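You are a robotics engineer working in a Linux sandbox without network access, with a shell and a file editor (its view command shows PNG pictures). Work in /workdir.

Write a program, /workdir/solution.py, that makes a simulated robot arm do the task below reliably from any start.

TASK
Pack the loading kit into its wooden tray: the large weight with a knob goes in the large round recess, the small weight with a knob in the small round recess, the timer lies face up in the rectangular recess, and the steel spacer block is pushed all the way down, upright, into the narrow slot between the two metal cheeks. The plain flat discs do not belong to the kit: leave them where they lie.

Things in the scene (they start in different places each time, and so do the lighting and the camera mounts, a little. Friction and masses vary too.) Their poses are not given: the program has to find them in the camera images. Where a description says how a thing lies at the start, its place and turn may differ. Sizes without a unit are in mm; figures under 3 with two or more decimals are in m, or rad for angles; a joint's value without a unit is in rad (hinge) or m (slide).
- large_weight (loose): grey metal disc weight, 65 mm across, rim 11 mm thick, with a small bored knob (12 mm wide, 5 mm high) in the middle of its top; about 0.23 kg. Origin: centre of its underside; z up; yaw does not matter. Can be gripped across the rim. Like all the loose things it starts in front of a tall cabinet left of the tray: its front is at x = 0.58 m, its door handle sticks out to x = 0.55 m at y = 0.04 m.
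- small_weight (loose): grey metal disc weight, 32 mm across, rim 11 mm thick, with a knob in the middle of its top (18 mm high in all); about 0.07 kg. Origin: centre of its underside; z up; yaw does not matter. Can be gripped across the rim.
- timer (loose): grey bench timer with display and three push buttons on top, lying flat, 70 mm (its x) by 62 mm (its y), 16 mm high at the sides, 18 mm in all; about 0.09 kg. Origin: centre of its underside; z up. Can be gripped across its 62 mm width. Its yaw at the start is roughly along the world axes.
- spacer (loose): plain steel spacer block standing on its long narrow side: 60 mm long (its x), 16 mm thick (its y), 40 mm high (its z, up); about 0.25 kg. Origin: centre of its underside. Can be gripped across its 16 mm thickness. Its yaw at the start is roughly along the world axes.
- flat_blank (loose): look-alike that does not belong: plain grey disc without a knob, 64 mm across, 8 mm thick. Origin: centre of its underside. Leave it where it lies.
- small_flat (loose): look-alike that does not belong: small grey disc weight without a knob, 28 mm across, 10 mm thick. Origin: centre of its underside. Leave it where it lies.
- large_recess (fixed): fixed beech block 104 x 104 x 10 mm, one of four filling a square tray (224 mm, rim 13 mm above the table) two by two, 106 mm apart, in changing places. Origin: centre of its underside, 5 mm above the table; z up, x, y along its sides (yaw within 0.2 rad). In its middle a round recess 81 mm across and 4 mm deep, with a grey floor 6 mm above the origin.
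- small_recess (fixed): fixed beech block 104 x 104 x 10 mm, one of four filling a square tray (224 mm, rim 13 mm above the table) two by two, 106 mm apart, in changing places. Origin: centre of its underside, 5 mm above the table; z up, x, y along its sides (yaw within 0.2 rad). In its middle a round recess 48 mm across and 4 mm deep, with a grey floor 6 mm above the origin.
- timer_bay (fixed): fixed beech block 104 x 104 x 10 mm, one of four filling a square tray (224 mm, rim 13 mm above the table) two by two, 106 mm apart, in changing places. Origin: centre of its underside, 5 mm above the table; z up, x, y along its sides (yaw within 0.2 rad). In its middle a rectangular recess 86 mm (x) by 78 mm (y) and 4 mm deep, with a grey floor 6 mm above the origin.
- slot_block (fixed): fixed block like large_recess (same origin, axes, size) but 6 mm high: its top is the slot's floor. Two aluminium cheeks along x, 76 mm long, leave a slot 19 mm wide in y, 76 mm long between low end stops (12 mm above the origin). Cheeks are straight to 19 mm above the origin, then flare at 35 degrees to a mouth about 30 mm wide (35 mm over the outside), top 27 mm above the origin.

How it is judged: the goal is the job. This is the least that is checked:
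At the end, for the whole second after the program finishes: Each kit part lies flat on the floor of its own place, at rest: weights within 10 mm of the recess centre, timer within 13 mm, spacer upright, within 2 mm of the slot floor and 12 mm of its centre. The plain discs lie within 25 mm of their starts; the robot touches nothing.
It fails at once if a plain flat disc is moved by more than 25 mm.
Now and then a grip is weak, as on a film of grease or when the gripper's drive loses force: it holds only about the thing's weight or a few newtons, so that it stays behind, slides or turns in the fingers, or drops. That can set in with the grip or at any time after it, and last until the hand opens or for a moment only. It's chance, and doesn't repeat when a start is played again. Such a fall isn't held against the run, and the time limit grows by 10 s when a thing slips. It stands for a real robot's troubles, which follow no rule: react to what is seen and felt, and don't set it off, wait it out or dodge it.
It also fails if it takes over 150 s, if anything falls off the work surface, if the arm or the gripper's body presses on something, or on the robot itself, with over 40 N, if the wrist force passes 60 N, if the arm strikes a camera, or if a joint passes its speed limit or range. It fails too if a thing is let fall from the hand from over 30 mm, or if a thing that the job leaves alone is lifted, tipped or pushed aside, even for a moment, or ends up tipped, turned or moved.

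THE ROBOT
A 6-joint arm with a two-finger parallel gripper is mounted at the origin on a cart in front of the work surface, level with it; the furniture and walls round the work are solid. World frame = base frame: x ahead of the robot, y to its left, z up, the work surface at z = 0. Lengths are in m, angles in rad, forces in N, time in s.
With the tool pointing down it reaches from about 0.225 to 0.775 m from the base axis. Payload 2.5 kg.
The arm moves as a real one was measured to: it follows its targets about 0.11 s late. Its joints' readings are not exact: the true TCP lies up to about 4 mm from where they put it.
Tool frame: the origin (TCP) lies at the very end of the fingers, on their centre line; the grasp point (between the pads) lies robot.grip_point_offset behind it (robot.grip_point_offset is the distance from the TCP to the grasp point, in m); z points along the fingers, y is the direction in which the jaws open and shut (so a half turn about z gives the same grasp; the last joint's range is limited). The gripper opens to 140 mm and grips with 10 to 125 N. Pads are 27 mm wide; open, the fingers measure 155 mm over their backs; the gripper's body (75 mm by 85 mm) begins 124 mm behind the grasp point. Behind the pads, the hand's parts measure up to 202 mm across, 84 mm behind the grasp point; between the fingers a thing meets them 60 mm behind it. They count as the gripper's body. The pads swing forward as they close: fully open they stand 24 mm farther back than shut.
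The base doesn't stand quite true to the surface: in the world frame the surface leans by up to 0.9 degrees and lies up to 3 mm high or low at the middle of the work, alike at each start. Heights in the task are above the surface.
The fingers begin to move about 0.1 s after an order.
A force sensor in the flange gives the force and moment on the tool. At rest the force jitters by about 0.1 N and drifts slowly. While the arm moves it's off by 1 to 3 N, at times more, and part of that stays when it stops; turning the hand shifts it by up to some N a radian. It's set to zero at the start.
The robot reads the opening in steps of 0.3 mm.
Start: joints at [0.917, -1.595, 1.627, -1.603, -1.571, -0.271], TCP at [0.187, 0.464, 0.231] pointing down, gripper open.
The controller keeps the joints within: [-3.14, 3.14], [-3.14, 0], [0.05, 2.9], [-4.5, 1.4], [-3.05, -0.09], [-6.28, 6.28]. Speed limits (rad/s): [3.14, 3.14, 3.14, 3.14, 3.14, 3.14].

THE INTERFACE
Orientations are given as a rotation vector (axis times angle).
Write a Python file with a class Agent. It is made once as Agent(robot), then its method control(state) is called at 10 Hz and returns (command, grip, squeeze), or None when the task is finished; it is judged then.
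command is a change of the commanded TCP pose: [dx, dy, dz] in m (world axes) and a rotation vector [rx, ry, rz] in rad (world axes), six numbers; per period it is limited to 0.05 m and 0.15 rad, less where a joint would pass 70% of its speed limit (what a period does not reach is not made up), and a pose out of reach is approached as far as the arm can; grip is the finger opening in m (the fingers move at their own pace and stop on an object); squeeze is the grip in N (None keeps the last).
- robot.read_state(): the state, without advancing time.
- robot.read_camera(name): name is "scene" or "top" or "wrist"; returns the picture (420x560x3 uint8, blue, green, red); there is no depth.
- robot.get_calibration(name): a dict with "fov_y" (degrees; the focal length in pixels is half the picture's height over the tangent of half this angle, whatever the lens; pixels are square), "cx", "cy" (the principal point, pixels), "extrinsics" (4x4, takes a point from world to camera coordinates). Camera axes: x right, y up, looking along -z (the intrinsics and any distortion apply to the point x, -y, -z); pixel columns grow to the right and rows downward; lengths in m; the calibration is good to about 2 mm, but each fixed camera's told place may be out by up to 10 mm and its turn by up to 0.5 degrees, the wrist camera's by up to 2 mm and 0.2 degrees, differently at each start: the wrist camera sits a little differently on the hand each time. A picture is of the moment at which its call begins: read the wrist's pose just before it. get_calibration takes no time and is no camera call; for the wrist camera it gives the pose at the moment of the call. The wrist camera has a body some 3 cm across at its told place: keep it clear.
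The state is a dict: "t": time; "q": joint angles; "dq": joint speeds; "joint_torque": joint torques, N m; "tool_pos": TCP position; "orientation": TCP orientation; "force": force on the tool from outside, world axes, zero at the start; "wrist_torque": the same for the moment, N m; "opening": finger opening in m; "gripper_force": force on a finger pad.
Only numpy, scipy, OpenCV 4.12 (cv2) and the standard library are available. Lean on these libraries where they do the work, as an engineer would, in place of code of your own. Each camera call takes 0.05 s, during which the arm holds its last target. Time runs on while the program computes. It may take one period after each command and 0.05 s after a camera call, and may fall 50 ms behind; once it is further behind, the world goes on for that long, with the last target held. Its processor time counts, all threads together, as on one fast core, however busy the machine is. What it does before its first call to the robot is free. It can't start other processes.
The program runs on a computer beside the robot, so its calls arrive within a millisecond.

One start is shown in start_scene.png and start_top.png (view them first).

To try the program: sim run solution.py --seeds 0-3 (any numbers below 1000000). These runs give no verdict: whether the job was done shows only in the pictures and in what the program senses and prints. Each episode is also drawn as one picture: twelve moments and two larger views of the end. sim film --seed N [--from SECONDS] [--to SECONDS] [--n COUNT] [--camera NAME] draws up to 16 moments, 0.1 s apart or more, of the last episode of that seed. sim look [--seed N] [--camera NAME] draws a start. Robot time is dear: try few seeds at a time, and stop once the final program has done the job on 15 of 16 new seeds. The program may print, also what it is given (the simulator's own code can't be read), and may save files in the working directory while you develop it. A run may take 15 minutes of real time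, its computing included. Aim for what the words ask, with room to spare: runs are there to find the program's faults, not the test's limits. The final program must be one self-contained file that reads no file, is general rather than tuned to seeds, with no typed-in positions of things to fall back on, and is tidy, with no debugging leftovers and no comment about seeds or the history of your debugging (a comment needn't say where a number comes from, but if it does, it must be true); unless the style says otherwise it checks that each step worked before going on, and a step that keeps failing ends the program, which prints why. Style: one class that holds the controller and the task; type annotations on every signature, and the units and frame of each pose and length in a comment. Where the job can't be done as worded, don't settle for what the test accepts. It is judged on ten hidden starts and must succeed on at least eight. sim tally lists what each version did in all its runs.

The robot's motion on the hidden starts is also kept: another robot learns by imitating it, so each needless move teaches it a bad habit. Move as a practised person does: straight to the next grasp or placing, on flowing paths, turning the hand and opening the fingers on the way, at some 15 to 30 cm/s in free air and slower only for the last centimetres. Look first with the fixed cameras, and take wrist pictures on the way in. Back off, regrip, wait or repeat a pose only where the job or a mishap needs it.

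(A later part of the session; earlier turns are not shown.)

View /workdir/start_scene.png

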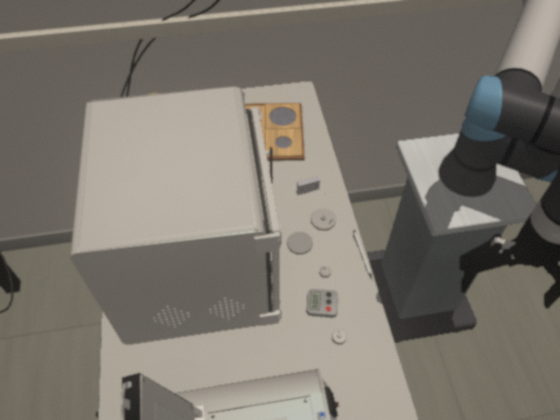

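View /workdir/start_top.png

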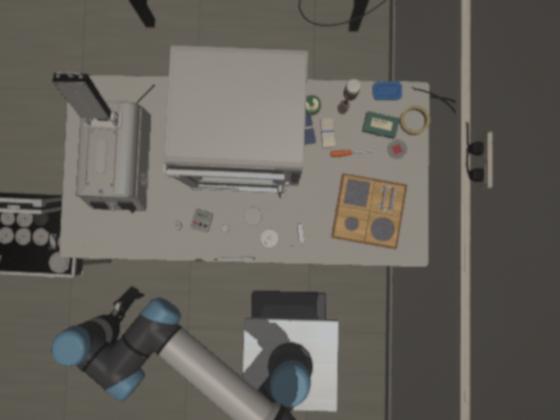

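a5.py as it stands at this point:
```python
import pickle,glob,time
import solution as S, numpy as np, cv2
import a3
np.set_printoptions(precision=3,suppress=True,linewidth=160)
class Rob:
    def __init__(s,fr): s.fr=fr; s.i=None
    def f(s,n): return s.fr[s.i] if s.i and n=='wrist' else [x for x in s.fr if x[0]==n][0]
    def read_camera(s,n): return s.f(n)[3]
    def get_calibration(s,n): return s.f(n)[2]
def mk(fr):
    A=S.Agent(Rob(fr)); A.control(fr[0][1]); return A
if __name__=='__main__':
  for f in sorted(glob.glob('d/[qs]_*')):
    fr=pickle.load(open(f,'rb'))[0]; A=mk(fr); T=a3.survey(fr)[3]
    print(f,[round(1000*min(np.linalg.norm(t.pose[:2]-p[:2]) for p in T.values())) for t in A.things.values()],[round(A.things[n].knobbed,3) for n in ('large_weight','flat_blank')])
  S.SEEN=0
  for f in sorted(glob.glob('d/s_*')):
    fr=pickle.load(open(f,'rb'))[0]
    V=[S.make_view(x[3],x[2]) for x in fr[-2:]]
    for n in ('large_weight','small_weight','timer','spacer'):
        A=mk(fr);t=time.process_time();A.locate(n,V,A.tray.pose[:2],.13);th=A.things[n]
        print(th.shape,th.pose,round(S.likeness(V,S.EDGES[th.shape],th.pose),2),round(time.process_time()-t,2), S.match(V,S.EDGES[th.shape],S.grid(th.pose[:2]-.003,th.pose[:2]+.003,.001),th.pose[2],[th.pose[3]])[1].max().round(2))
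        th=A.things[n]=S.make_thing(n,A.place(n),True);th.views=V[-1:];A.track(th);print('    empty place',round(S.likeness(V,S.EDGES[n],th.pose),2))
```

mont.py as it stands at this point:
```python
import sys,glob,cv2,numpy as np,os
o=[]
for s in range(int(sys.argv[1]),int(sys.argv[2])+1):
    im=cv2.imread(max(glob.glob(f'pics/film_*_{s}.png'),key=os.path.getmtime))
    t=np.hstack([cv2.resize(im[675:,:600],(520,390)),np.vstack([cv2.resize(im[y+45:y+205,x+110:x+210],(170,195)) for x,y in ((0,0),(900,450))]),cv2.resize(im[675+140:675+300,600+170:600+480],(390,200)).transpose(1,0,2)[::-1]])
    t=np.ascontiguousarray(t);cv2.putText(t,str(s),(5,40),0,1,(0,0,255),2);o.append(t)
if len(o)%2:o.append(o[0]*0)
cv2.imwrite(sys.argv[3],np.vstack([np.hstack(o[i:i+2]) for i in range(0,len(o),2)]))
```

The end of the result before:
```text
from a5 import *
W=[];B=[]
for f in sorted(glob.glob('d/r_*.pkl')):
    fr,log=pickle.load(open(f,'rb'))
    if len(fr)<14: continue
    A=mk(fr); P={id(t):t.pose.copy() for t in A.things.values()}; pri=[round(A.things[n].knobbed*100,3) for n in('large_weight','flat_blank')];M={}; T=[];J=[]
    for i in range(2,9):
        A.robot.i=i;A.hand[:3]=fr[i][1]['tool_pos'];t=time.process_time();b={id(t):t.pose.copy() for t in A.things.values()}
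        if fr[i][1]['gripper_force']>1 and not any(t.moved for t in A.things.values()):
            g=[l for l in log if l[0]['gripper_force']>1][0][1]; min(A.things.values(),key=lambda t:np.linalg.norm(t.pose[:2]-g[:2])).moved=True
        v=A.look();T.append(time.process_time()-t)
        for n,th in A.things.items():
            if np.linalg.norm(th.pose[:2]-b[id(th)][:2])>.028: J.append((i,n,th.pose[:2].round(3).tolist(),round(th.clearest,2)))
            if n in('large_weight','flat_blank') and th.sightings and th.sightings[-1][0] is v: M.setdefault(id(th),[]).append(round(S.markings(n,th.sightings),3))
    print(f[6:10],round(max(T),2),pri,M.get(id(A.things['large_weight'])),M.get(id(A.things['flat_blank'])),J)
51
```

```bash
cd /workdir && grep -n "open_table\|too near" solution.py; cat > b2.py <<'E'
from a5 import *
import old18 as O
for f in sorted(glob.glob('d/r_*.pkl')):
    fr,log=pickle.load(open(f,'rb'))
    if len(fr)<14: continue
    A=mk(fr); B=O.Agent(Rob(fr)); B.control(fr[0][1])
    dif={n:(A.things[n].pose[:2].round(3).tolist(),B.things[n].pose[:2].round(3).tolist()) for n in A.things if np.linalg.norm(A.things[n].pose[:2]-B.things[n].pose[:2])>.003}
    T=[];J=[]
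    for i in range(2,14 if '4768' in f else 9):
        if fr[i][0]!='wrist': continue
        A.robot.i=i;A.hand[:3]=fr[i][1]['tool_pos'];t=time.process_time();b={id(t):t.pose.copy() for t in A.things.values()}
        if fr[i][1]['gripper_force']>1 and not any(t.moved for t in A.things.values()):
            g=[l for l in log if l[0]['gripper_force']>1][0][1]; min(A.things.values(),key=lambda t:np.linalg.norm(t.pose[:2]-g[:2])).moved=True
        v=A.look();T.append(time.process_time()-t)
        for n,th in A.things.items():
            if np.linalg.norm(th.pose[:2]-b[id(th)][:2])>.028: J.append((i,n,th.pose[:2].round(3).tolist(),round(th.clearest,2)))
    H=np.array([l[1] for l in log]); 
    cl=min(S.furniture_clearance(S.hand_points(l[1][None],l[0]['opening']))[0] for l in log if len(l[1])==5)
    print(f[6:10],round(max(T),2),'cl',round(cl*1000),'sp',round(A.things['spacer'].clearest,2),J,dif)
E
python3 b2.py; python3 a7.py
```

```text
162:def open_table(matrix: Array, shape: Sequence[int]) -> Array:
185:    unhidden = cv2.erode((dark != 2).astype(np.uint8), margin) * open_table(matrix, plane.shape)
1000:                return "is too near the furniture for the hand"
[0.5065 0.5032 0.0147] [ 0.6824  0.8584  0.2992 -1.4781 -0.3058  0.4576]
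[0.538  0.5086 0.1181] [  6.1084  -4.3934 -13.9431   1.4099   6.9869  -1.8932]
4684 0.07 cl 17 sp 0.78 [] {}
4692 0.07 cl 19 sp 0.74 [] {}
4768 0.12 cl -10 sp 0.6 [] {}
4805 0.09 cl 17 sp 0.57 [] {}
4839 0.04 cl 28 sp 0.78 [] {}
4847 0.07 cl 17 sp 0.78 [] {}
4849 0.05 cl 21 sp 0.79 [] {}
4854 0.05 cl 17 sp 0.79 [] {}
4862 0.07 cl 25 sp 0.77 [] {}
4873 0.08 cl 11 sp 0.69 [] {}
4882 0.1 cl 19 sp 0.94 [(3, 'large_weight', [0.429, 0.265], 0.73), (4, 'spacer', [0.435, 0.186], 0.94)] {}
4884 0.05 cl 20 sp 0.84 [] {}
4896 0.08 cl 15 sp 0.65 [] {}
4920 0.06 cl 26 sp 0.66 [] {}
4931 0.04 cl 18 sp 0.72 [] {}
4956 0.04 cl 11 sp 0.76 [] {}
4967 0.06 cl 11 sp 0.71 [] {}
4973 0.05 cl 8 sp 0.66 [] {'large_weight': ([0.423, 0.272], [0.566, 0.09]), 'flat_blank': ([0.566, 0.09], [0.423, 0.272])}
5006 0.11 cl 16 sp 0.72 [] {}
5019 0.08 cl 42 sp 0.43 [] {}
5020 0.12 cl 28 sp 0.87 [(5, 'spacer', [0.428, 0.062], 0.87)] {}
5042 0.07 cl 10 sp 0.65 [] {}
5052 0.04 cl 21 sp 0.8 [] {}
5053 0.08 cl 22 sp 0.81 [] {}
5070 0.09 cl 11 sp 0.69 [] {}
5106 0.07 cl 15 sp 0.79 [] {}
5228 0.04 cl 12 sp 0.88 [] {}
[0.5065 0.5032 0.0147] [ 0.6824  0.8584  0.2992 -1.4781 -0.3058  0.4576]
[0.538  0.5086 0.1181] [  6.1084  -4.3934 -13.9431   1.4099   6.9869  -1.8932]
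4973 FLIP not found | not found
4973 FLIP not found | not found
4973 FLIP small_weight [ 0.463 -0.071 -0.001 -0.   ] L0.62 m-1.000 | not found
4873 FLIP not found | not found
4873 FLIP not found | not found
4873 FLIP not found | not found
5106 FLIP? small_weight [ 0.468  0.005 -0.    -0.   ] L0.58 m-1.000 | not found
4873  large_weight [ 0.494  0.219  0.001 -0.   ] L0.69 m-1.000 | large_weight [ 0.494  0.219  0.001 -0.   ] L0.69 m-1.000
5106  large_weight [0.454 0.09  0.    0.   ] L0.59 m-1.000 | large_weight [0.454 0.09  0.    0.   ] L0.59 m-1.000
4884  large_weight [0.448 0.128 0.    0.   ] L0.77 m-1.000 | large_weight [0.448 0.128 0.    0.   ] L0.77 m-1.000
4854  large_weight [ 0.485 -0.022  0.001 -0.   ] L0.71 m-1.000 | large_weight [ 0.485 -0.022  0.001 -0.   ] L0.71 m-1.000
5228  large_weight [ 0.48  -0.047 -0.001  0.   ] L0.65 m-1.000 | large_weight [ 0.48  -0.047 -0.001  0.   ] L0.65 m-1.000
4884  small_weight [ 0.515 -0.139 -0.001 -0.   ] L0.78 m-1.000 | small_weight [ 0.515 -0.139 -0.001 -0.   ] L0.78 m-1.000
4854  small_weight [ 0.528 -0.126 -0.001  0.   ] L0.69 m-1.000 | small_weight [ 0.528 -0.126 -0.001  0.   ] L0.69 m-1.000
5006  small_weight [ 0.452 -0.278  0.011  0.   ] L0.48 m-1.000 | small_weight [ 0.452 -0.278  0.011  0.   ] L0.48 m-1.000
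5228  timer [ 0.401 -0.161  0.002  6.108] L0.72 m-1.000 | timer [ 0.401 -0.161  0.002  6.108] L0.72 m-1.000
5228  timer [ 0.474 -0.28   0.009  6.118] L0.70 m-1.000 | timer [ 0.474 -0.28   0.009  6.118] L0.70 m-1.000
4854  timer [0.484 0.052 0.002 0.151] L0.67 m-1.000 | timer [0.484 0.052 0.002 0.151] L0.67 m-1.000
4884  timer [ 0.448 -0.332  0.011  6.058] L0.72 m-1.000 | timer [ 0.448 -0.332  0.011  6.058] L0.72 m-1.000
5228  fallen_spacer [ 0.463 -0.277  0.011  1.454] L0.53 m-1.000 | fallen_spacer [ 0.521 -0.094 -0.001  0.03 ] L0.51 m-1.000
5228 none not found | not found
4854  fallen_spacer [ 0.496 -0.247  0.011  3.008] L0.56 m-1.000 | fallen_spacer [ 0.496 -0.247  0.011  3.008] L0.56 m-1.000
4884  fallen_spacer [ 0.488 -0.144 -0.001  0.18 ] L0.58 m-1.000 | fallen_spacer [ 0.488 -0.144 -0.001  0.18 ] L0.58 m-1.000
5106  fallen_spacer [ 0.482  0.01  -0.     0.3  ] L0.49 m-1.000 | fallen_spacer [ 0.482  0.01  -0.     0.3  ] L0.49 m-1.000
4854  fallen_spacer [ 0.478 -0.12  -0.001  0.018] L0.66 m-1.000 | fallen_spacer [ 0.478 -0.12  -0.001  0.018] L0.66 m-1.000
```

```bash
cd /workdir && cat > b3.py <<'E'
from a5 import *
fr=pickle.load(open('d/r_0.4884.pkl','rb'))[0]
A=mk(fr);V=[]
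print(A.things['flat_blank'].pose)
for i in (2,3,4,5,6): A.robot.i=i;A.look()
print(A.things['flat_blank'])
for i in (24,25): A.robot.i=i;V.append(A.look('large_weight'))
print(A.things['flat_blank'])
print(A.locate('large_weight',V,np.array((.46,.09))),A.things['large_weight'].pose)
E
python3 b3.py; sim run solution.py --seeds 301
```

```text
[0.5065 0.5032 0.0147] [ 0.6824  0.8584  0.2992 -1.4781 -0.3058  0.4576]
[0.538  0.5086 0.1181] [  6.1084  -4.3934 -13.9431   1.4099   6.9869  -1.8932]
[0.449 0.127 0.    0.    0.    0.   ]
namespace(shape='flat_blank', pose=array([ 0.454,  0.135,  0.   ,  0.   ,  0.   , -0.   ]), moved=False, seen=np.float64(0.15729034474098674), clearest=0.7702027937383876, missed=False, knobbed=np.float64(-0.07841173020160895), across=1, doubt=0.0)
namespace(shape='flat_blank', pose=array([ 0.449,  0.128,  0.   , -0.   , -0.   , -0.   ]), moved=False, seen=np.float64(0.14916715226030228), clearest=0.7817904169108089, missed=False, knobbed=np.float64(0.02712436748340666), across=1, doubt=0.0)
True [ 0.446  0.128  0.007  0.    -0.031  0.075]
seed 301: ran (31.25 s, 1.05 s of it while the program computed)
  peaks (forces smoothed over 0.04 s; joint_speed as a share of its limit): {'wrist_N': 9.37, 'joint_speed': 0.52}
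  printed:
    All four parts were seen in their places.
seed 301 drawn, picture: /workdir/pics/film_95_301.png
1 run
```

```bash
cd /workdir && awk 'length>120' solution.py; md5sum solution.py; sim run solution.py --seeds 304-311 | grep -v drawn; python3 mont.py 304 311 w.png
```

View /workdir/w.png

```text
ae4905f9f0e8dd6035ae60728b847b82  solution.py
seed 304: ran (30.79 s, 0.54 s of it while the program computed)
  peaks (forces smoothed over 0.04 s; joint_speed as a share of its limit): {'wrist_N': 7.56, 'joint_speed': 0.48}
  printed:
    All four parts were seen in their places.
seed 305: ran (29.03 s, 0.58 s of it while the program computed)
  peaks (forces smoothed over 0.04 s; joint_speed as a share of its limit): {'wrist_N': 12.8, 'joint_speed': 0.5}
  printed:
    All four parts were seen in their places.
seed 306: ran (29.25 s, 0.55 s of it while the program computed)
  peaks (forces smoothed over 0.04 s; joint_speed as a share of its limit): {'wrist_N': 9.96, 'joint_speed': 0.49}
  printed:
    All four parts were seen in their places.
seed 307: ran (30.92 s, 0.62 s of it while the program computed)
  peaks (forces smoothed over 0.04 s; joint_speed as a share of its limit): {'wrist_N': 11.16, 'joint_speed': 0.45}
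  printed:
    10.9 s: large_weight slipped out of the fingers.
    All four parts were seen in their places.
seed 308: ran (30.69 s, 0.39 s of it while the program computed)
  peaks (forces smoothed over 0.04 s; joint_speed as a share of its limit): {'wrist_N': 8.71, 'joint_speed': 0.47}
  printed:
    All four parts were seen in their places.
seed 309: ran (27.77 s, 0.38 s of it while the program computed)
  peaks (forces smoothed over 0.04 s; joint_speed as a share of its limit): {'wrist_N': 6.95, 'joint_speed': 0.57}
  printed:
    All four parts were seen in their places.
seed 310: ran (30.02 s, 0.53 s of it while the program computed)
  peaks (forces smoothed over 0.04 s; joint_speed as a share of its limit): {'wrist_N': 9.05, 'joint_speed': 0.49}
  printed:
    All four parts were seen in their places.
seed 311: ran (27.09 s, 0.44 s of it while the program computed)
  peaks (forces smoothed over 0.04 s; joint_speed as a share of its limit): {'wrist_N': 9.76, 'joint_speed': 0.49}
  printed:
    All four parts were seen in their places.
8 run
```

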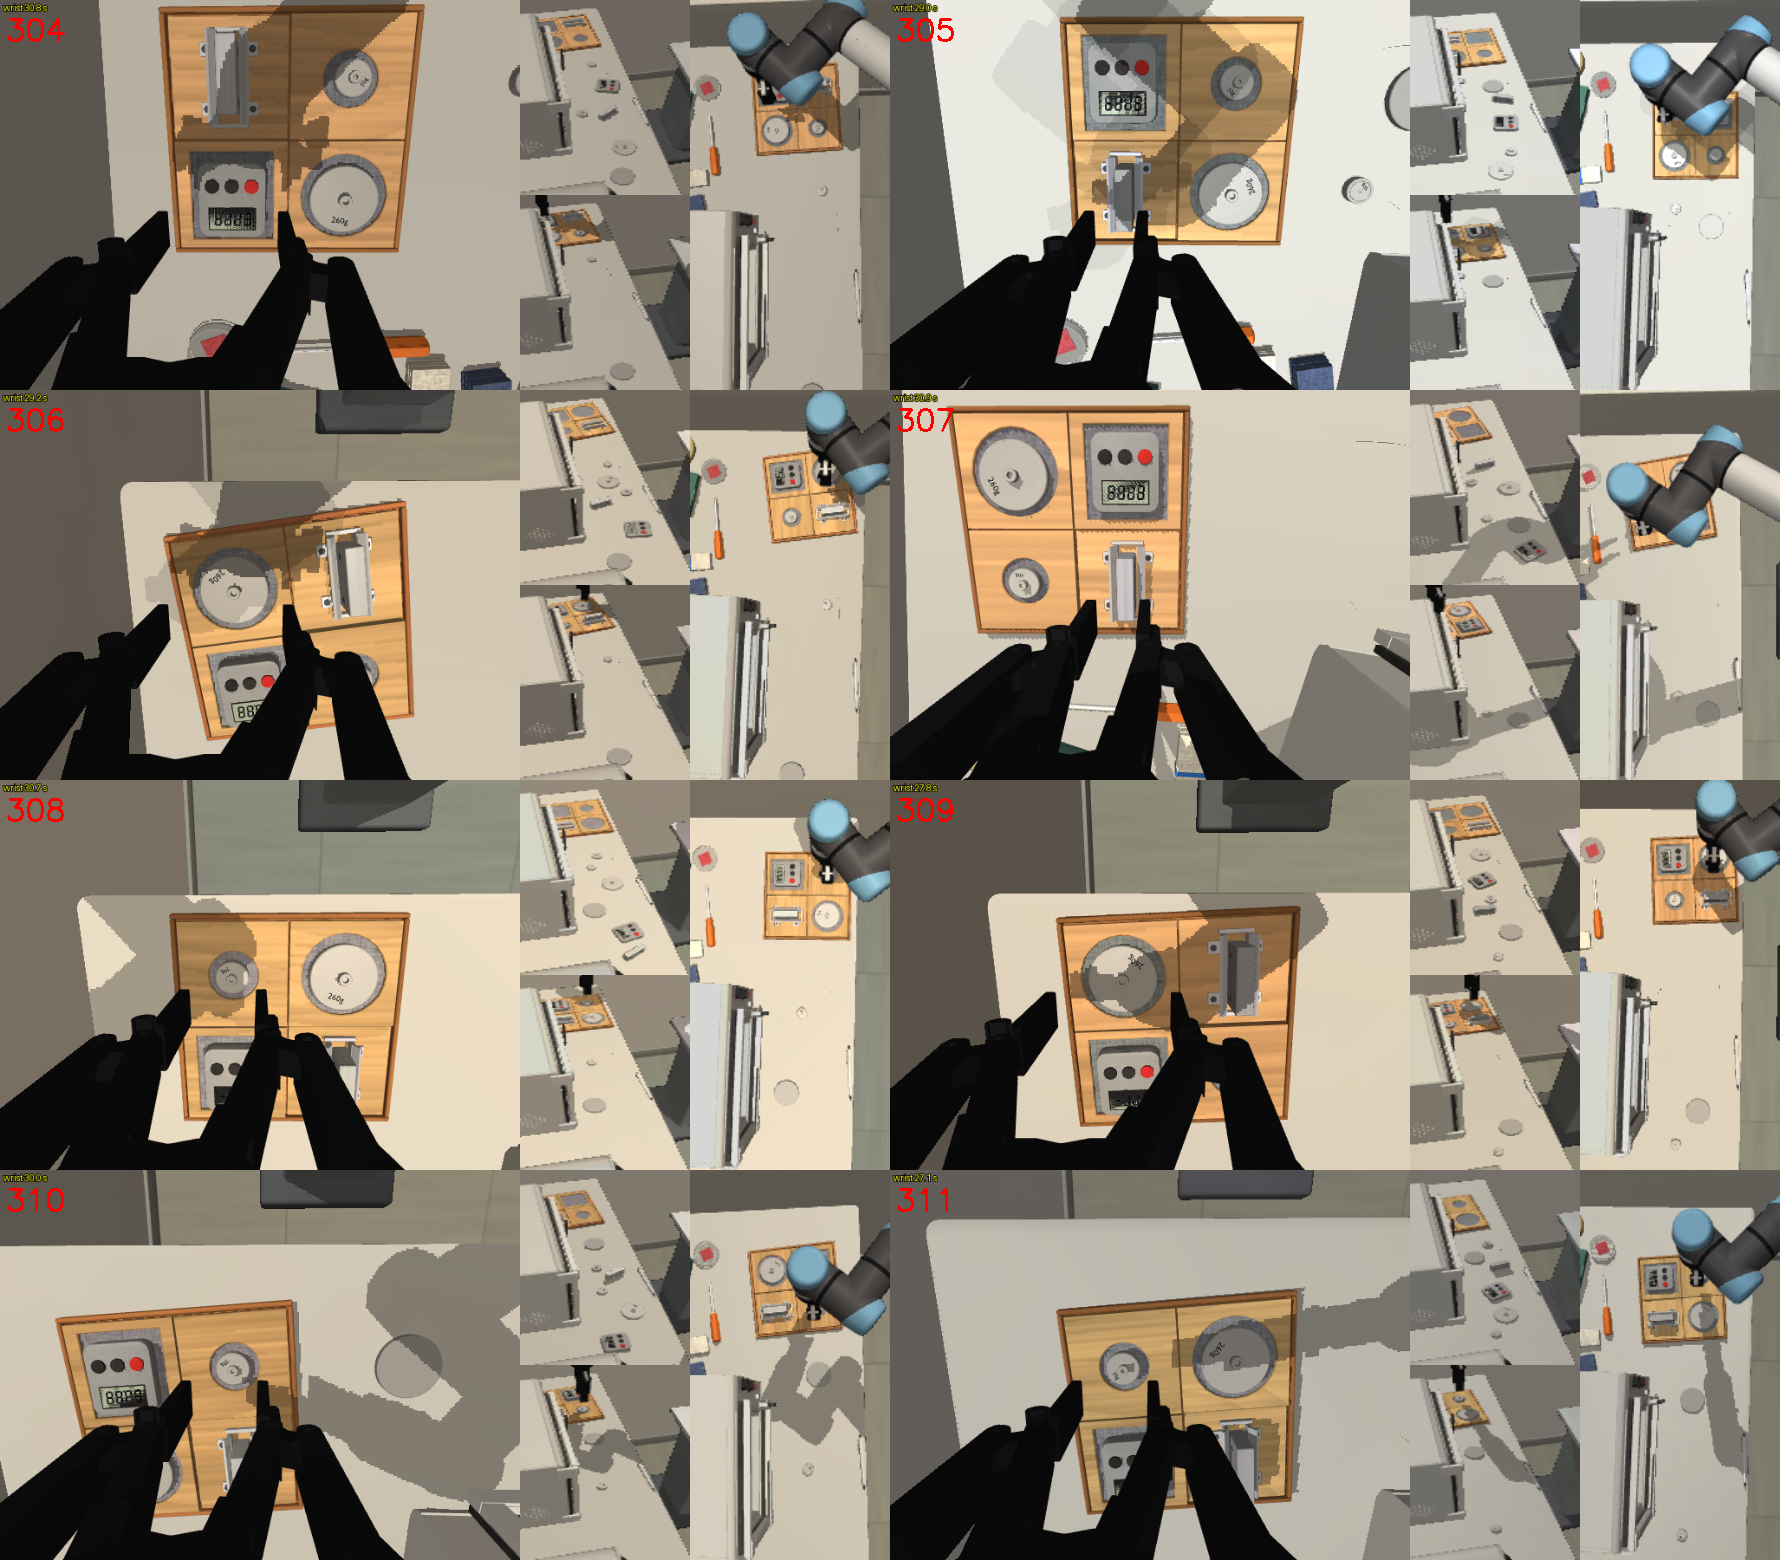

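```bash
cd /workdir && sim run solution.py --seeds 312-319 | grep -v drawn; python3 mont.py 312 319 w.png
```

View /workdir/w.png

```text
seed 312: ran (29.93 s, 0.48 s of it while the program computed)
  peaks (forces smoothed over 0.04 s; joint_speed as a share of its limit): {'wrist_N': 6.89, 'joint_speed': 0.58}
  printed:
    All four parts were seen in their places.
seed 313: ran (34.38 s, 0.63 s of it while the program computed)
  peaks (forces smoothed over 0.04 s; joint_speed as a share of its limit): {'wrist_N': 9.82, 'joint_speed': 0.5}
  printed:
    3.6 s: large_weight slipped out of the fingers.
    All four parts were seen in their places.
seed 314: ran (31.73 s, 0.53 s of it while the program computed)
  peaks (forces smoothed over 0.04 s; joint_speed as a share of its limit): {'wrist_N': 6.68, 'joint_speed': 0.55}
  printed:
    All four parts were seen in their places.
seed 315: ran (29.87 s, 0.68 s of it while the program computed)
  peaks (forces smoothed over 0.04 s; joint_speed as a share of its limit): {'wrist_N': 14.59, 'joint_speed': 0.49}
  printed:
    All four parts were seen in their places.
seed 316: ran (29.98 s, 0.58 s of it while the program computed)
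  peaks (forces smoothed over 0.04 s; joint_speed as a share of its limit): {'wrist_N': 9.79, 'joint_speed': 0.49}
  printed:
    All four parts were seen in their places.
seed 317: ran (27.72 s, 0.47 s of it while the program computed)
  peaks (forces smoothed over 0.04 s; joint_speed as a share of its limit): {'wrist_N': 13.99, 'joint_speed': 0.49}
  printed:
    All four parts were seen in their places.
seed 318: ran (28.51 s, 0.41 s of it while the program computed)
  peaks (forces smoothed over 0.04 s; joint_speed as a share of its limit): {'wrist_N': 10.42, 'joint_speed': 0.48}
  printed:
    All four parts were seen in their places.
seed 319: ran (31.13 s, 0.58 s of it while the program computed)
  peaks (forces smoothed over 0.04 s; joint_speed as a share of its limit): {'wrist_N': 10.57, 'joint_speed': 0.45}
  printed:
    All four parts were seen in their places.
8 run
```

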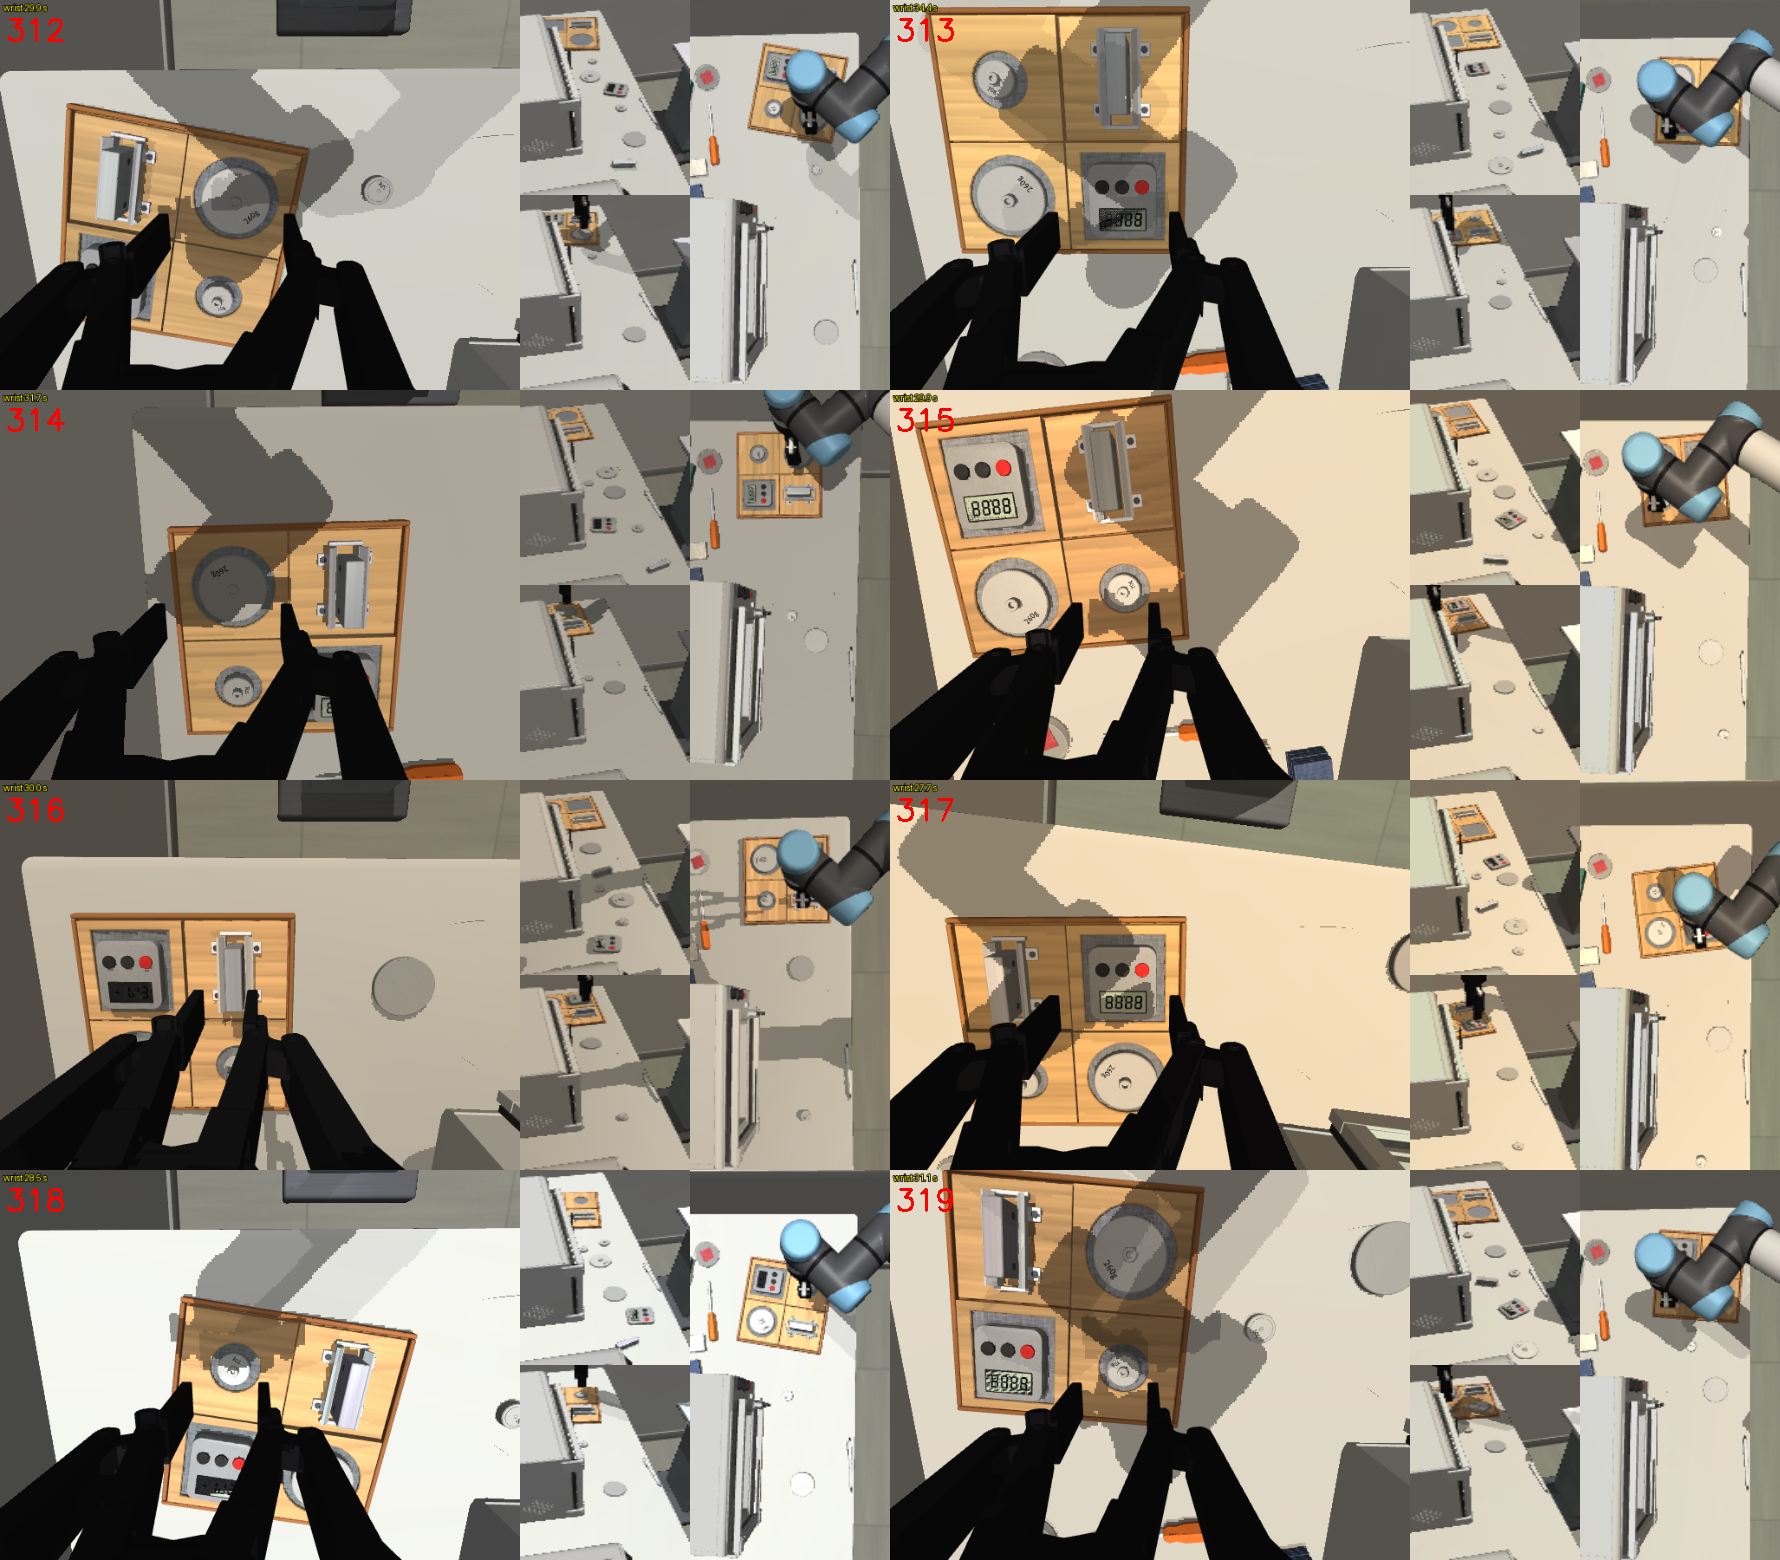

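```bash
cd /workdir && python3 - <<'E'
import glob,cv2,numpy as np,os
o=[]
for s in (306,309,310,316,317,318):
    im=cv2.imread(max(glob.glob(f'pics/film_*_{s}.png'),key=os.path.getmtime))
    t=cv2.resize(im[675+160:675+280,600+130:600+460],None,fx=3,fy=3,interpolation=cv2.INTER_CUBIC);cv2.putText(t,str(s),(5,40),0,1,(0,0,255),2);o.append(t)
cv2.imwrite('w.png',np.vstack([np.hstack(o[i:i+2]) for i in range(0,6,2)]))
E
cp $(sim film --seed 307 --from 9.6 --to 12 --n 12 --camera wrist | awk '{print $2}') w2.png; md5sum solution.py; grep -n "print(\|open(\|seed" solution.py; sim tally | tail -25
```

View /workdir/w.png

View /workdir/w2.png

```text
ae4905f9f0e8dd6035ae60728b847b82  solution.py
528:            print(f"Giving up: {reason}.")
545:                print(f"{self.state['t']:.1f} s: {name} {trouble}.")
549:        print("All four parts were seen in their places.")
versions 1-10: 53 runs
version 11, dev.py: 3 runs, on seeds 11,13,15; peak wrist force 0 N, highest fall 0 mm, largest shift of a thing to be left alone 0 mm
version 12, dev.py: 3 runs, on seeds 11,13,15; peak wrist force 11 N, highest fall 0 mm, largest shift of a thing to be left alone 0 mm
version 13, devi.py: 4 runs, on seeds 10,20-22; peak wrist force 53 N, highest fall 45 mm, largest shift of a thing to be left alone 12 mm
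version 14, devi.py: 4 runs, on seeds 20-23; peak wrist force 10 N, highest fall 60 mm, largest shift of a thing to be left alone 1 mm
version 15, solution.py: 8 runs, on seeds 100-107; peak wrist force 12 N, highest fall 0 mm, largest shift of a thing to be left alone 0 mm
version 16, devi.py: 1 runs, on seeds 21; peak wrist force 11 N, highest fall 49 mm, largest shift of a thing to be left alone 0 mm
version 17, solution.py: 8 runs, on seeds 200-207; peak wrist force 32 N, highest fall 0 mm, largest shift of a thing to be left alone 313 mm
version 18, dev.py: 2 runs, on seeds 203-204; peak wrist force 32 N, highest fall 0 mm, largest shift of a thing to be left alone 313 mm
version 19, dev.py: 3 runs, on seeds 203-204,206; peak wrist force 13 N, highest fall 0 mm, largest shift of a thing to be left alone 0 mm
version 20, solution.py: 4 runs, on seeds 300-303; peak wrist force 60 N, highest fall 0 mm, largest shift of a thing to be left alone 0 mm
version 21, dev.py: 1 runs, on seeds 301; peak wrist force 81 N, highest fall 0 mm, largest shift of a thing to be left alone 0 mm
version 22, solution.py as it stands: 17 runs, on seeds 301,304-319; peak wrist force 15 N, highest fall 0 mm, largest shift of a thing to be left alone 0 mm
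```

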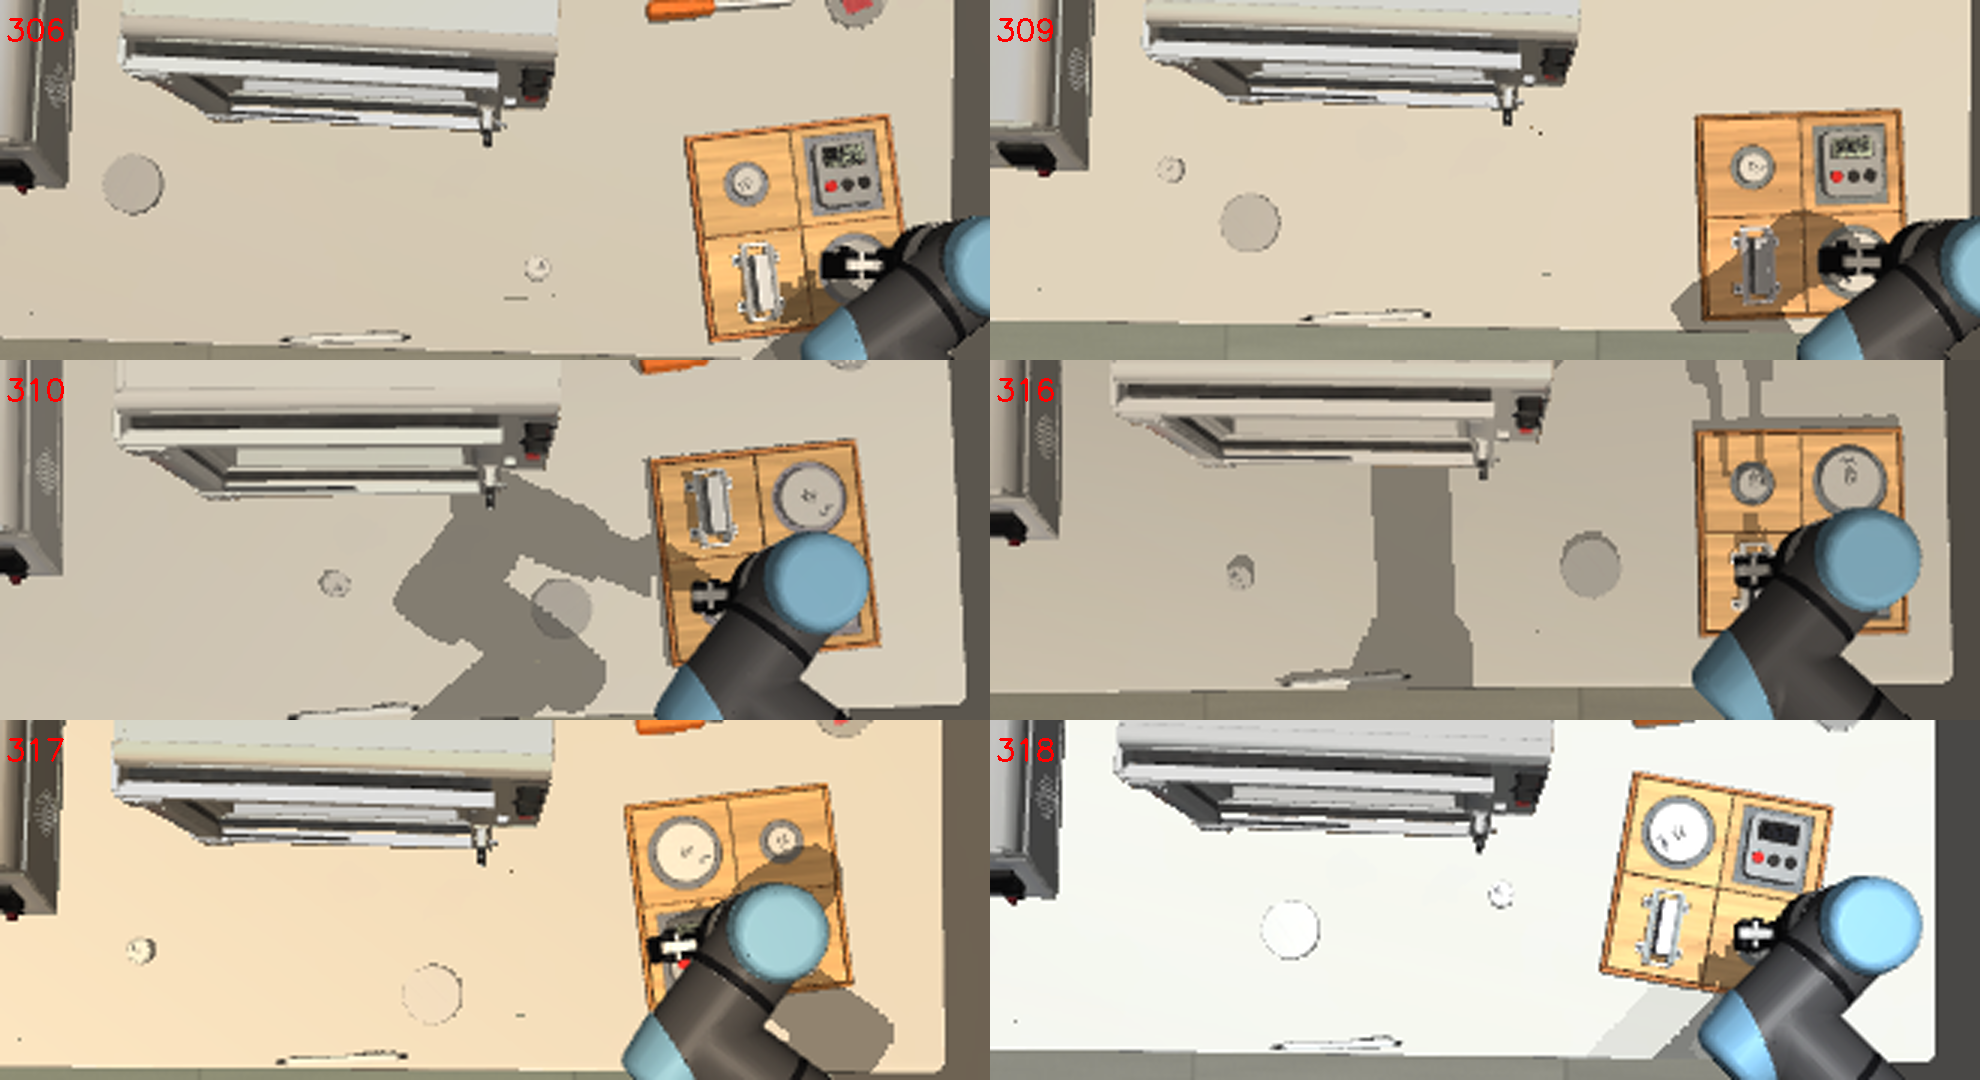

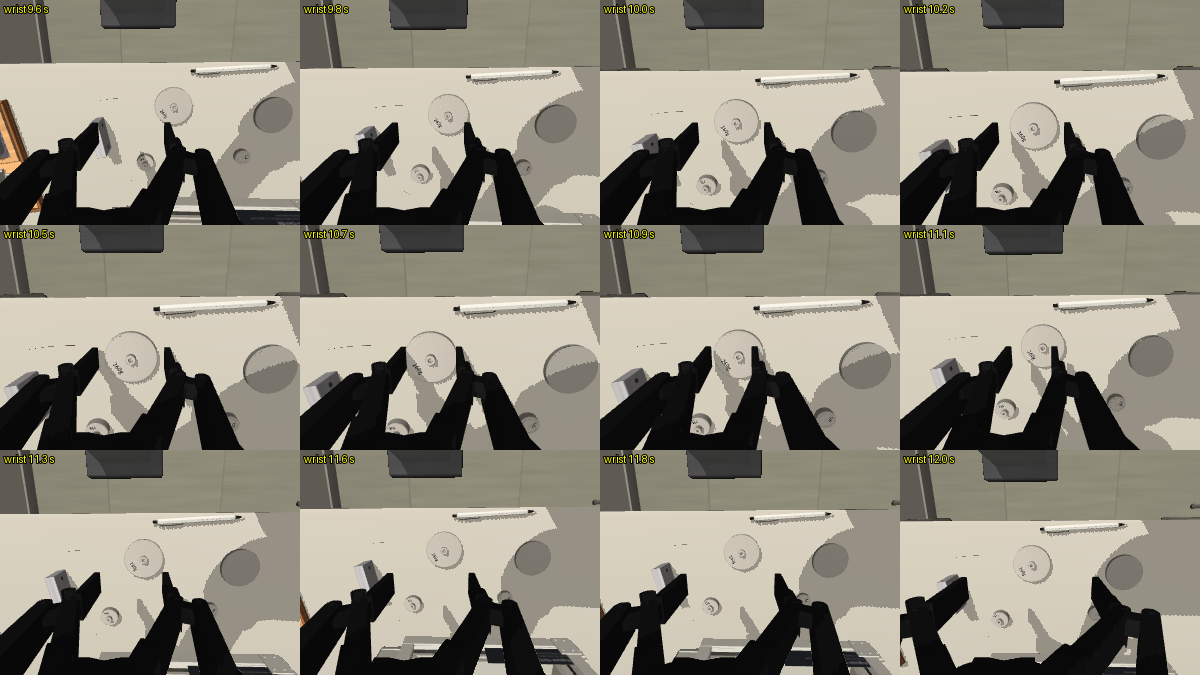

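```bash
cd /workdir && grep -v '#' d/r_0.4768.txt | awk '($1>3.1&&$1<4.0)||($1>6.5&&$1<7.4)' | cut -c1-170; python3 - <<'E'
import glob,pickle
for f in sorted(glob.glob('d/r_*.pkl')):
    L=[l[0] for l in pickle.load(open(f,'rb'))[1]]
    for i in range(1,len(L)-5):
        if L[i]['gripper_force']>.5>=L[i-1]['gripper_force'] and .0585<L[i]['opening']<.068:
            print(f[6:10],round(L[i]['t'],1),[(round(s['opening']*1e3,1),round(s['gripper_force'])) for s in L[i:i+5]])
E
```

```text
3.16 pack/pick/travel   [0.5329 0.4146 0.0009 2.6916 0.    ] z0.0144 F[-0.3  0.2 -1.1] -0.9 o80.0 g0.0 c0.00
3.26 pack/pick/travel   [0.5329 0.4146 0.0006 2.6916 0.    ] z0.0060 F[ 0.3 -0.1 -0.3] -0.3 o80.0 g0.0 c0.00
3.36 pack/pick          [0.5329 0.4146 0.0006 2.6916 0.    ] z0.0017 F[-0.   0.3 -0.1] -0.3 o80.0 g0.0 c0.00
3.46 pack/pick          [0.5329 0.4146 0.0006 2.6916 0.    ] z0.0007 F[-0.5  0.1  0.6] 0.5 o80.0 g0.0 c0.00
3.56 pack/travel        [0.5329 0.4146 0.009  2.6916 0.    ] z0.0008 F[-0.6 -0.1  5.9] 5.8 o60.3 g19.9 c0.01
3.66 pack/travel        [0.5329 0.4146 0.0259 2.6916 0.    ] z0.0021 F[ 0.  -0.5 -3.4] -3.6 o60.3 g20.3 c0.00
3.76 search/rise        [0.5329 0.4146 0.0459 2.6916 0.    ] z0.0106 F[ 0.4  0.2 -0.1] -0.3 o50.5 g0.0 c0.00
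3.86 search/rise        [0.5329 0.4146 0.0659 2.6916 0.    ] z0.0263 F[-0.1  0.4 -0.8] -1.0 o49.2 g0.0 c0.00
3.96 search/travel      [0.5244 0.4146 0.0846 2.7306 0.    ] z0.0457 F[0.  0.6 0.4] 0.2 o49.2 g0.0 c0.00
6.52 pack/pick/travel   [0.5327 0.4152 0.0006 2.6916 0.    ] z0.0046 F[ 0.  -0.1 -0.8] -1.1 o80.0 g0.0 c0.00
6.62 pack/pick          [0.5327 0.4152 0.0006 2.6916 0.    ] z0.0012 F[-0.2 -0.3 -0.1] -0.5 o80.0 g0.0 c0.00
6.72 pack/pick          [0.5327 0.4152 0.0006 2.6916 0.    ] z0.0006 F[ 0.6 -0.2  0.3] -0.1 o80.0 g0.0 c0.00
6.82 pack/travel        [0.5327 0.4152 0.009  2.6916 0.    ] z0.0007 F[ 0.6 -0.7  5.3] 4.9 o60.3 g19.9 c0.01
6.92 pack/travel        [0.5327 0.4152 0.0259 2.6916 0.    ] z0.0020 F[-0.2  0.3 -3.9] -4.3 o60.3 g20.2 c0.00
7.02 pack/travel        [0.5306 0.407  0.0421 2.6916 0.    ] z0.0102 F[ 0.9  0.7 -4.8] -5.2 o60.3 g20.2 c0.00
7.12 pack/travel        [0.5262 0.3907 0.0543 2.6916 0.    ] z0.0254 F[ 0.2  1.1 -1.3] -3.0 o60.3 g20.2 c0.00
7.22 pack/travel        [0.5198 0.3662 0.0626 2.6916 0.    ] z0.0408 F[-0.3  0.4 -1. ] -3.7 o60.3 g20.2 c0.00
7.32 pack/travel        [0.5122 0.3372 0.067  2.6916 0.    ] z0.0532 F[0.9 0.5 1. ] -0.7 o60.3 g20.2 c0.00
4684 17.9 [(61.0, 21), (61.0, 21), (61.0, 21), (61.0, 21), (61.0, 21)]
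4684 24.2 [(60.7, 20), (60.3, 20), (60.3, 20), (60.3, 20), (60.3, 20)]
4692 3.1 [(61.0, 21), (61.0, 21), (61.0, 21), (61.0, 21), (61.0, 21)]
4692 18.2 [(60.7, 19), (60.3, 20), (60.3, 20), (60.3, 20), (60.3, 20)]
4768 3.6 [(60.3, 20), (60.3, 20), (50.5, 0), (49.2, 0), (49.2, 0)]
4768 6.8 [(60.3, 20), (60.3, 20), (60.3, 20), (60.3, 20), (60.3, 20)]
4768 14.7 [(61.0, 21), (61.0, 21), (61.0, 21), (61.0, 21), (61.0, 21)]
4805 3.0 [(61.0, 21), (61.0, 21), (61.0, 21), (61.0, 21), (61.0, 21)]
4805 22.8 [(60.7, 19), (60.3, 20), (60.3, 20), (60.3, 20), (60.3, 20)]
4839 19.2 [(60.3, 19), (60.3, 20), (60.3, 20), (60.3, 20), (60.3, 20)]
4839 23.9 [(61.0, 21), (61.0, 20), (61.0, 20), (61.0, 20), (61.0, 20)]
4847 3.0 [(60.0, 19), (60.0, 20), (60.0, 20), (60.0, 20), (60.0, 20)]
4847 22.9 [(61.0, 21), (61.0, 21), (61.0, 21), (61.0, 21), (61.0, 21)]
4849 3.2 [(60.7, 22), (60.7, 22), (60.7, 22), (60.7, 22), (60.7, 22)]
4849 17.1 [(60.7, 19), (60.3, 20), (60.3, 20), (60.3, 20), (60.3, 20)]
4854 3.3 [(60.3, 20), (60.3, 20), (60.3, 20), (60.3, 20), (60.3, 20)]
4854 9.0 [(59.0, 24), (53.2, 17), (49.2, 0), (49.2, 0), (49.2, 0)]
4854 12.7 [(58.6, 24), (53.2, 17), (49.2, 0), (49.2, 0), (49.2, 0)]
4854 15.9 [(61.0, 22), (60.7, 20), (60.7, 20), (60.7, 20), (60.7, 20)]
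4854 36.9 [(58.6, 21), (58.6, 21), (58.6, 21), (58.6, 21), (58.6, 21)]
4854 60.6 [(61.0, 21), (61.0, 21), (61.0, 21), (61.0, 21), (61.4, 15)]
4854 65.6 [(61.0, 20), (61.0, 20), (61.0, 20), (61.0, 20), (61.0, 20)]
4862 3.4 [(61.4, 19), (61.0, 20), (61.0, 20), (61.0, 20), (61.0, 20)]
4862 17.8 [(61.0, 21), (61.0, 21), (61.0, 21), (61.0, 21), (61.0, 16)]
4873 3.5 [(61.4, 19), (61.4, 20), (50.5, 0), (49.2, 0), (49.2, 0)]
4873 6.2 [(61.0, 19), (60.7, 20), (60.7, 20), (60.7, 20), (60.7, 20)]
4882 3.9 [(61.0, 21), (61.0, 21), (61.0, 21), (61.0, 21), (61.0, 21)]
4882 18.2 [(60.7, 19), (60.3, 20), (60.3, 20), (60.3, 20), (60.3, 20)]
4884 3.4 [(61.0, 21), (61.0, 21), (61.0, 21), (61.0, 21), (61.0, 21)]
4884 10.2 [(61.4, 20), (61.0, 20), (61.0, 20), (61.0, 20), (61.0, 20)]
4884 23.7 [(58.6, 21), (58.6, 21), (58.6, 21), (58.6, 21), (58.6, 21)]
4884 37.4 [(60.7, 20), (60.3, 20), (60.3, 20), (60.3, 20), (60.3, 20)]
4884 42.0 [(60.7, 20), (60.7, 20), (60.7, 20), (60.7, 20), (60.7, 20)]
4896 10.7 [(60.3, 20), (60.3, 20), (60.3, 20), (60.3, 20), (60.3, 20)]
4896 16.3 [(61.0, 21), (61.0, 21), (61.0, 21), (61.0, 21), (61.0, 21)]
4920 3.1 [(61.0, 21), (61.0, 21), (61.0, 21), (61.0, 21), (61.0, 20)]
4920 24.3 [(60.3, 19), (60.0, 20), (60.0, 20), (60.0, 20), (60.0, 20)]
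4931 3.0 [(60.7, 21), (60.7, 21), (60.7, 21), (60.7, 21), (60.7, 21)]
4931 16.7 [(60.3, 19), (60.0, 20), (60.0, 20), (60.0, 20), (60.0, 20)]
4956 3.3 [(60.7, 20), (60.3, 20), (60.3, 20), (60.3, 20), (60.3, 20)]
4956 26.4 [(61.0, 21), (61.0, 21), (61.0, 21), (61.0, 21), (61.0, 21)]
4967 3.5 [(61.0, 21), (61.0, 20), (61.0, 20), (61.0, 20), (61.0, 20)]
4967 17.5 [(61.0, 20), (60.7, 20), (60.7, 20), (60.7, 20), (60.7, 20)]
4973 3.1 [(61.0, 19), (60.7, 20), (60.7, 20), (60.7, 20), (60.7, 20)]
4973 7.4 [(60.7, 20), (60.7, 20), (60.7, 20), (60.7, 20), (60.7, 20)]
4973 36.0 [(58.6, 22), (58.6, 22), (58.6, 22), (58.6, 22), (58.6, 22)]
4973 48.1 [(61.0, 21), (61.0, 20), (61.0, 20), (61.0, 20), (61.0, 20)]
4973 52.6 [(60.7, 20), (60.7, 20), (60.7, 20), (60.7, 20), (60.7, 20)]
5006 3.2 [(61.0, 21), (61.0, 21), (61.0, 21), (61.0, 21), (61.0, 21)]
5006 13.9 [(60.3, 19), (60.3, 20), (60.3, 20), (60.3, 20), (60.3, 20)]
5006 33.4 [(60.3, 20), (60.0, 20), (60.0, 20), (60.0, 20), (60.0, 20)]
5006 42.0 [(59.0, 20), (59.0, 20), (59.0, 20), (59.0, 20), (59.0, 20)]
5019 3.6 [(61.0, 21), (61.0, 21), (61.0, 21), (61.0, 21), (61.0, 21)]
5019 17.5 [(60.3, 19), (60.3, 20), (60.3, 20), (60.3, 20), (60.3, 20)]
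5020 3.4 [(60.3, 20), (60.0, 20), (60.0, 20), (60.0, 20), (60.0, 20)]
5020 10.6 [(61.0, 22), (61.0, 21), (61.0, 21), (61.0, 21), (61.0, 21)]
5042 3.5 [(61.0, 20), (60.7, 20), (60.7, 20), (60.7, 20), (60.7, 20)]
5042 19.2 [(61.0, 21), (61.0, 20), (61.0, 20), (61.0, 20), (61.0, 20)]
5052 10.8 [(60.7, 19), (60.3, 21), (60.3, 21), (60.3, 21), (60.3, 21)]
5052 23.3 [(61.0, 21), (61.0, 21), (61.0, 21), (61.0, 21), (61.0, 21)]
5053 3.1 [(60.7, 19), (60.7, 20), (60.7, 20), (60.7, 20), (60.7, 20)]
5053 15.9 [(61.0, 21), (61.0, 20), (61.0, 20), (61.0, 20), (61.0, 20)]
5070 3.2 [(61.0, 21), (61.0, 21), (61.0, 21), (61.0, 21), (61.0, 21)]
5070 10.8 [(60.0, 19), (59.7, 20), (59.7, 20), (59.7, 20), (59.7, 20)]
5106 3.4 [(61.0, 22), (61.0, 22), (61.0, 22), (61.0, 22), (61.0, 22)]
5106 8.7 [(61.0, 21), (61.0, 21), (61.0, 21), (61.0, 21), (61.0, 21)]
5106 14.8 [(60.3, 19), (60.3, 20), (60.3, 20), (60.3, 20), (60.3, 20)]
5106 19.4 [(60.7, 20), (60.3, 20), (60.3, 20), (60.3, 20), (60.3, 20)]
5106 30.5 [(58.6, 23), (58.6, 23), (58.6, 23), (58.6, 23), (58.6, 23)]
5228 3.2 [(61.0, 21), (61.0, 21), (61.0, 21), (61.0, 21), (61.0, 21)]
5228 9.1 [(61.0, 19), (61.0, 20), (61.0, 20), (61.0, 20), (61.0, 20)]
```

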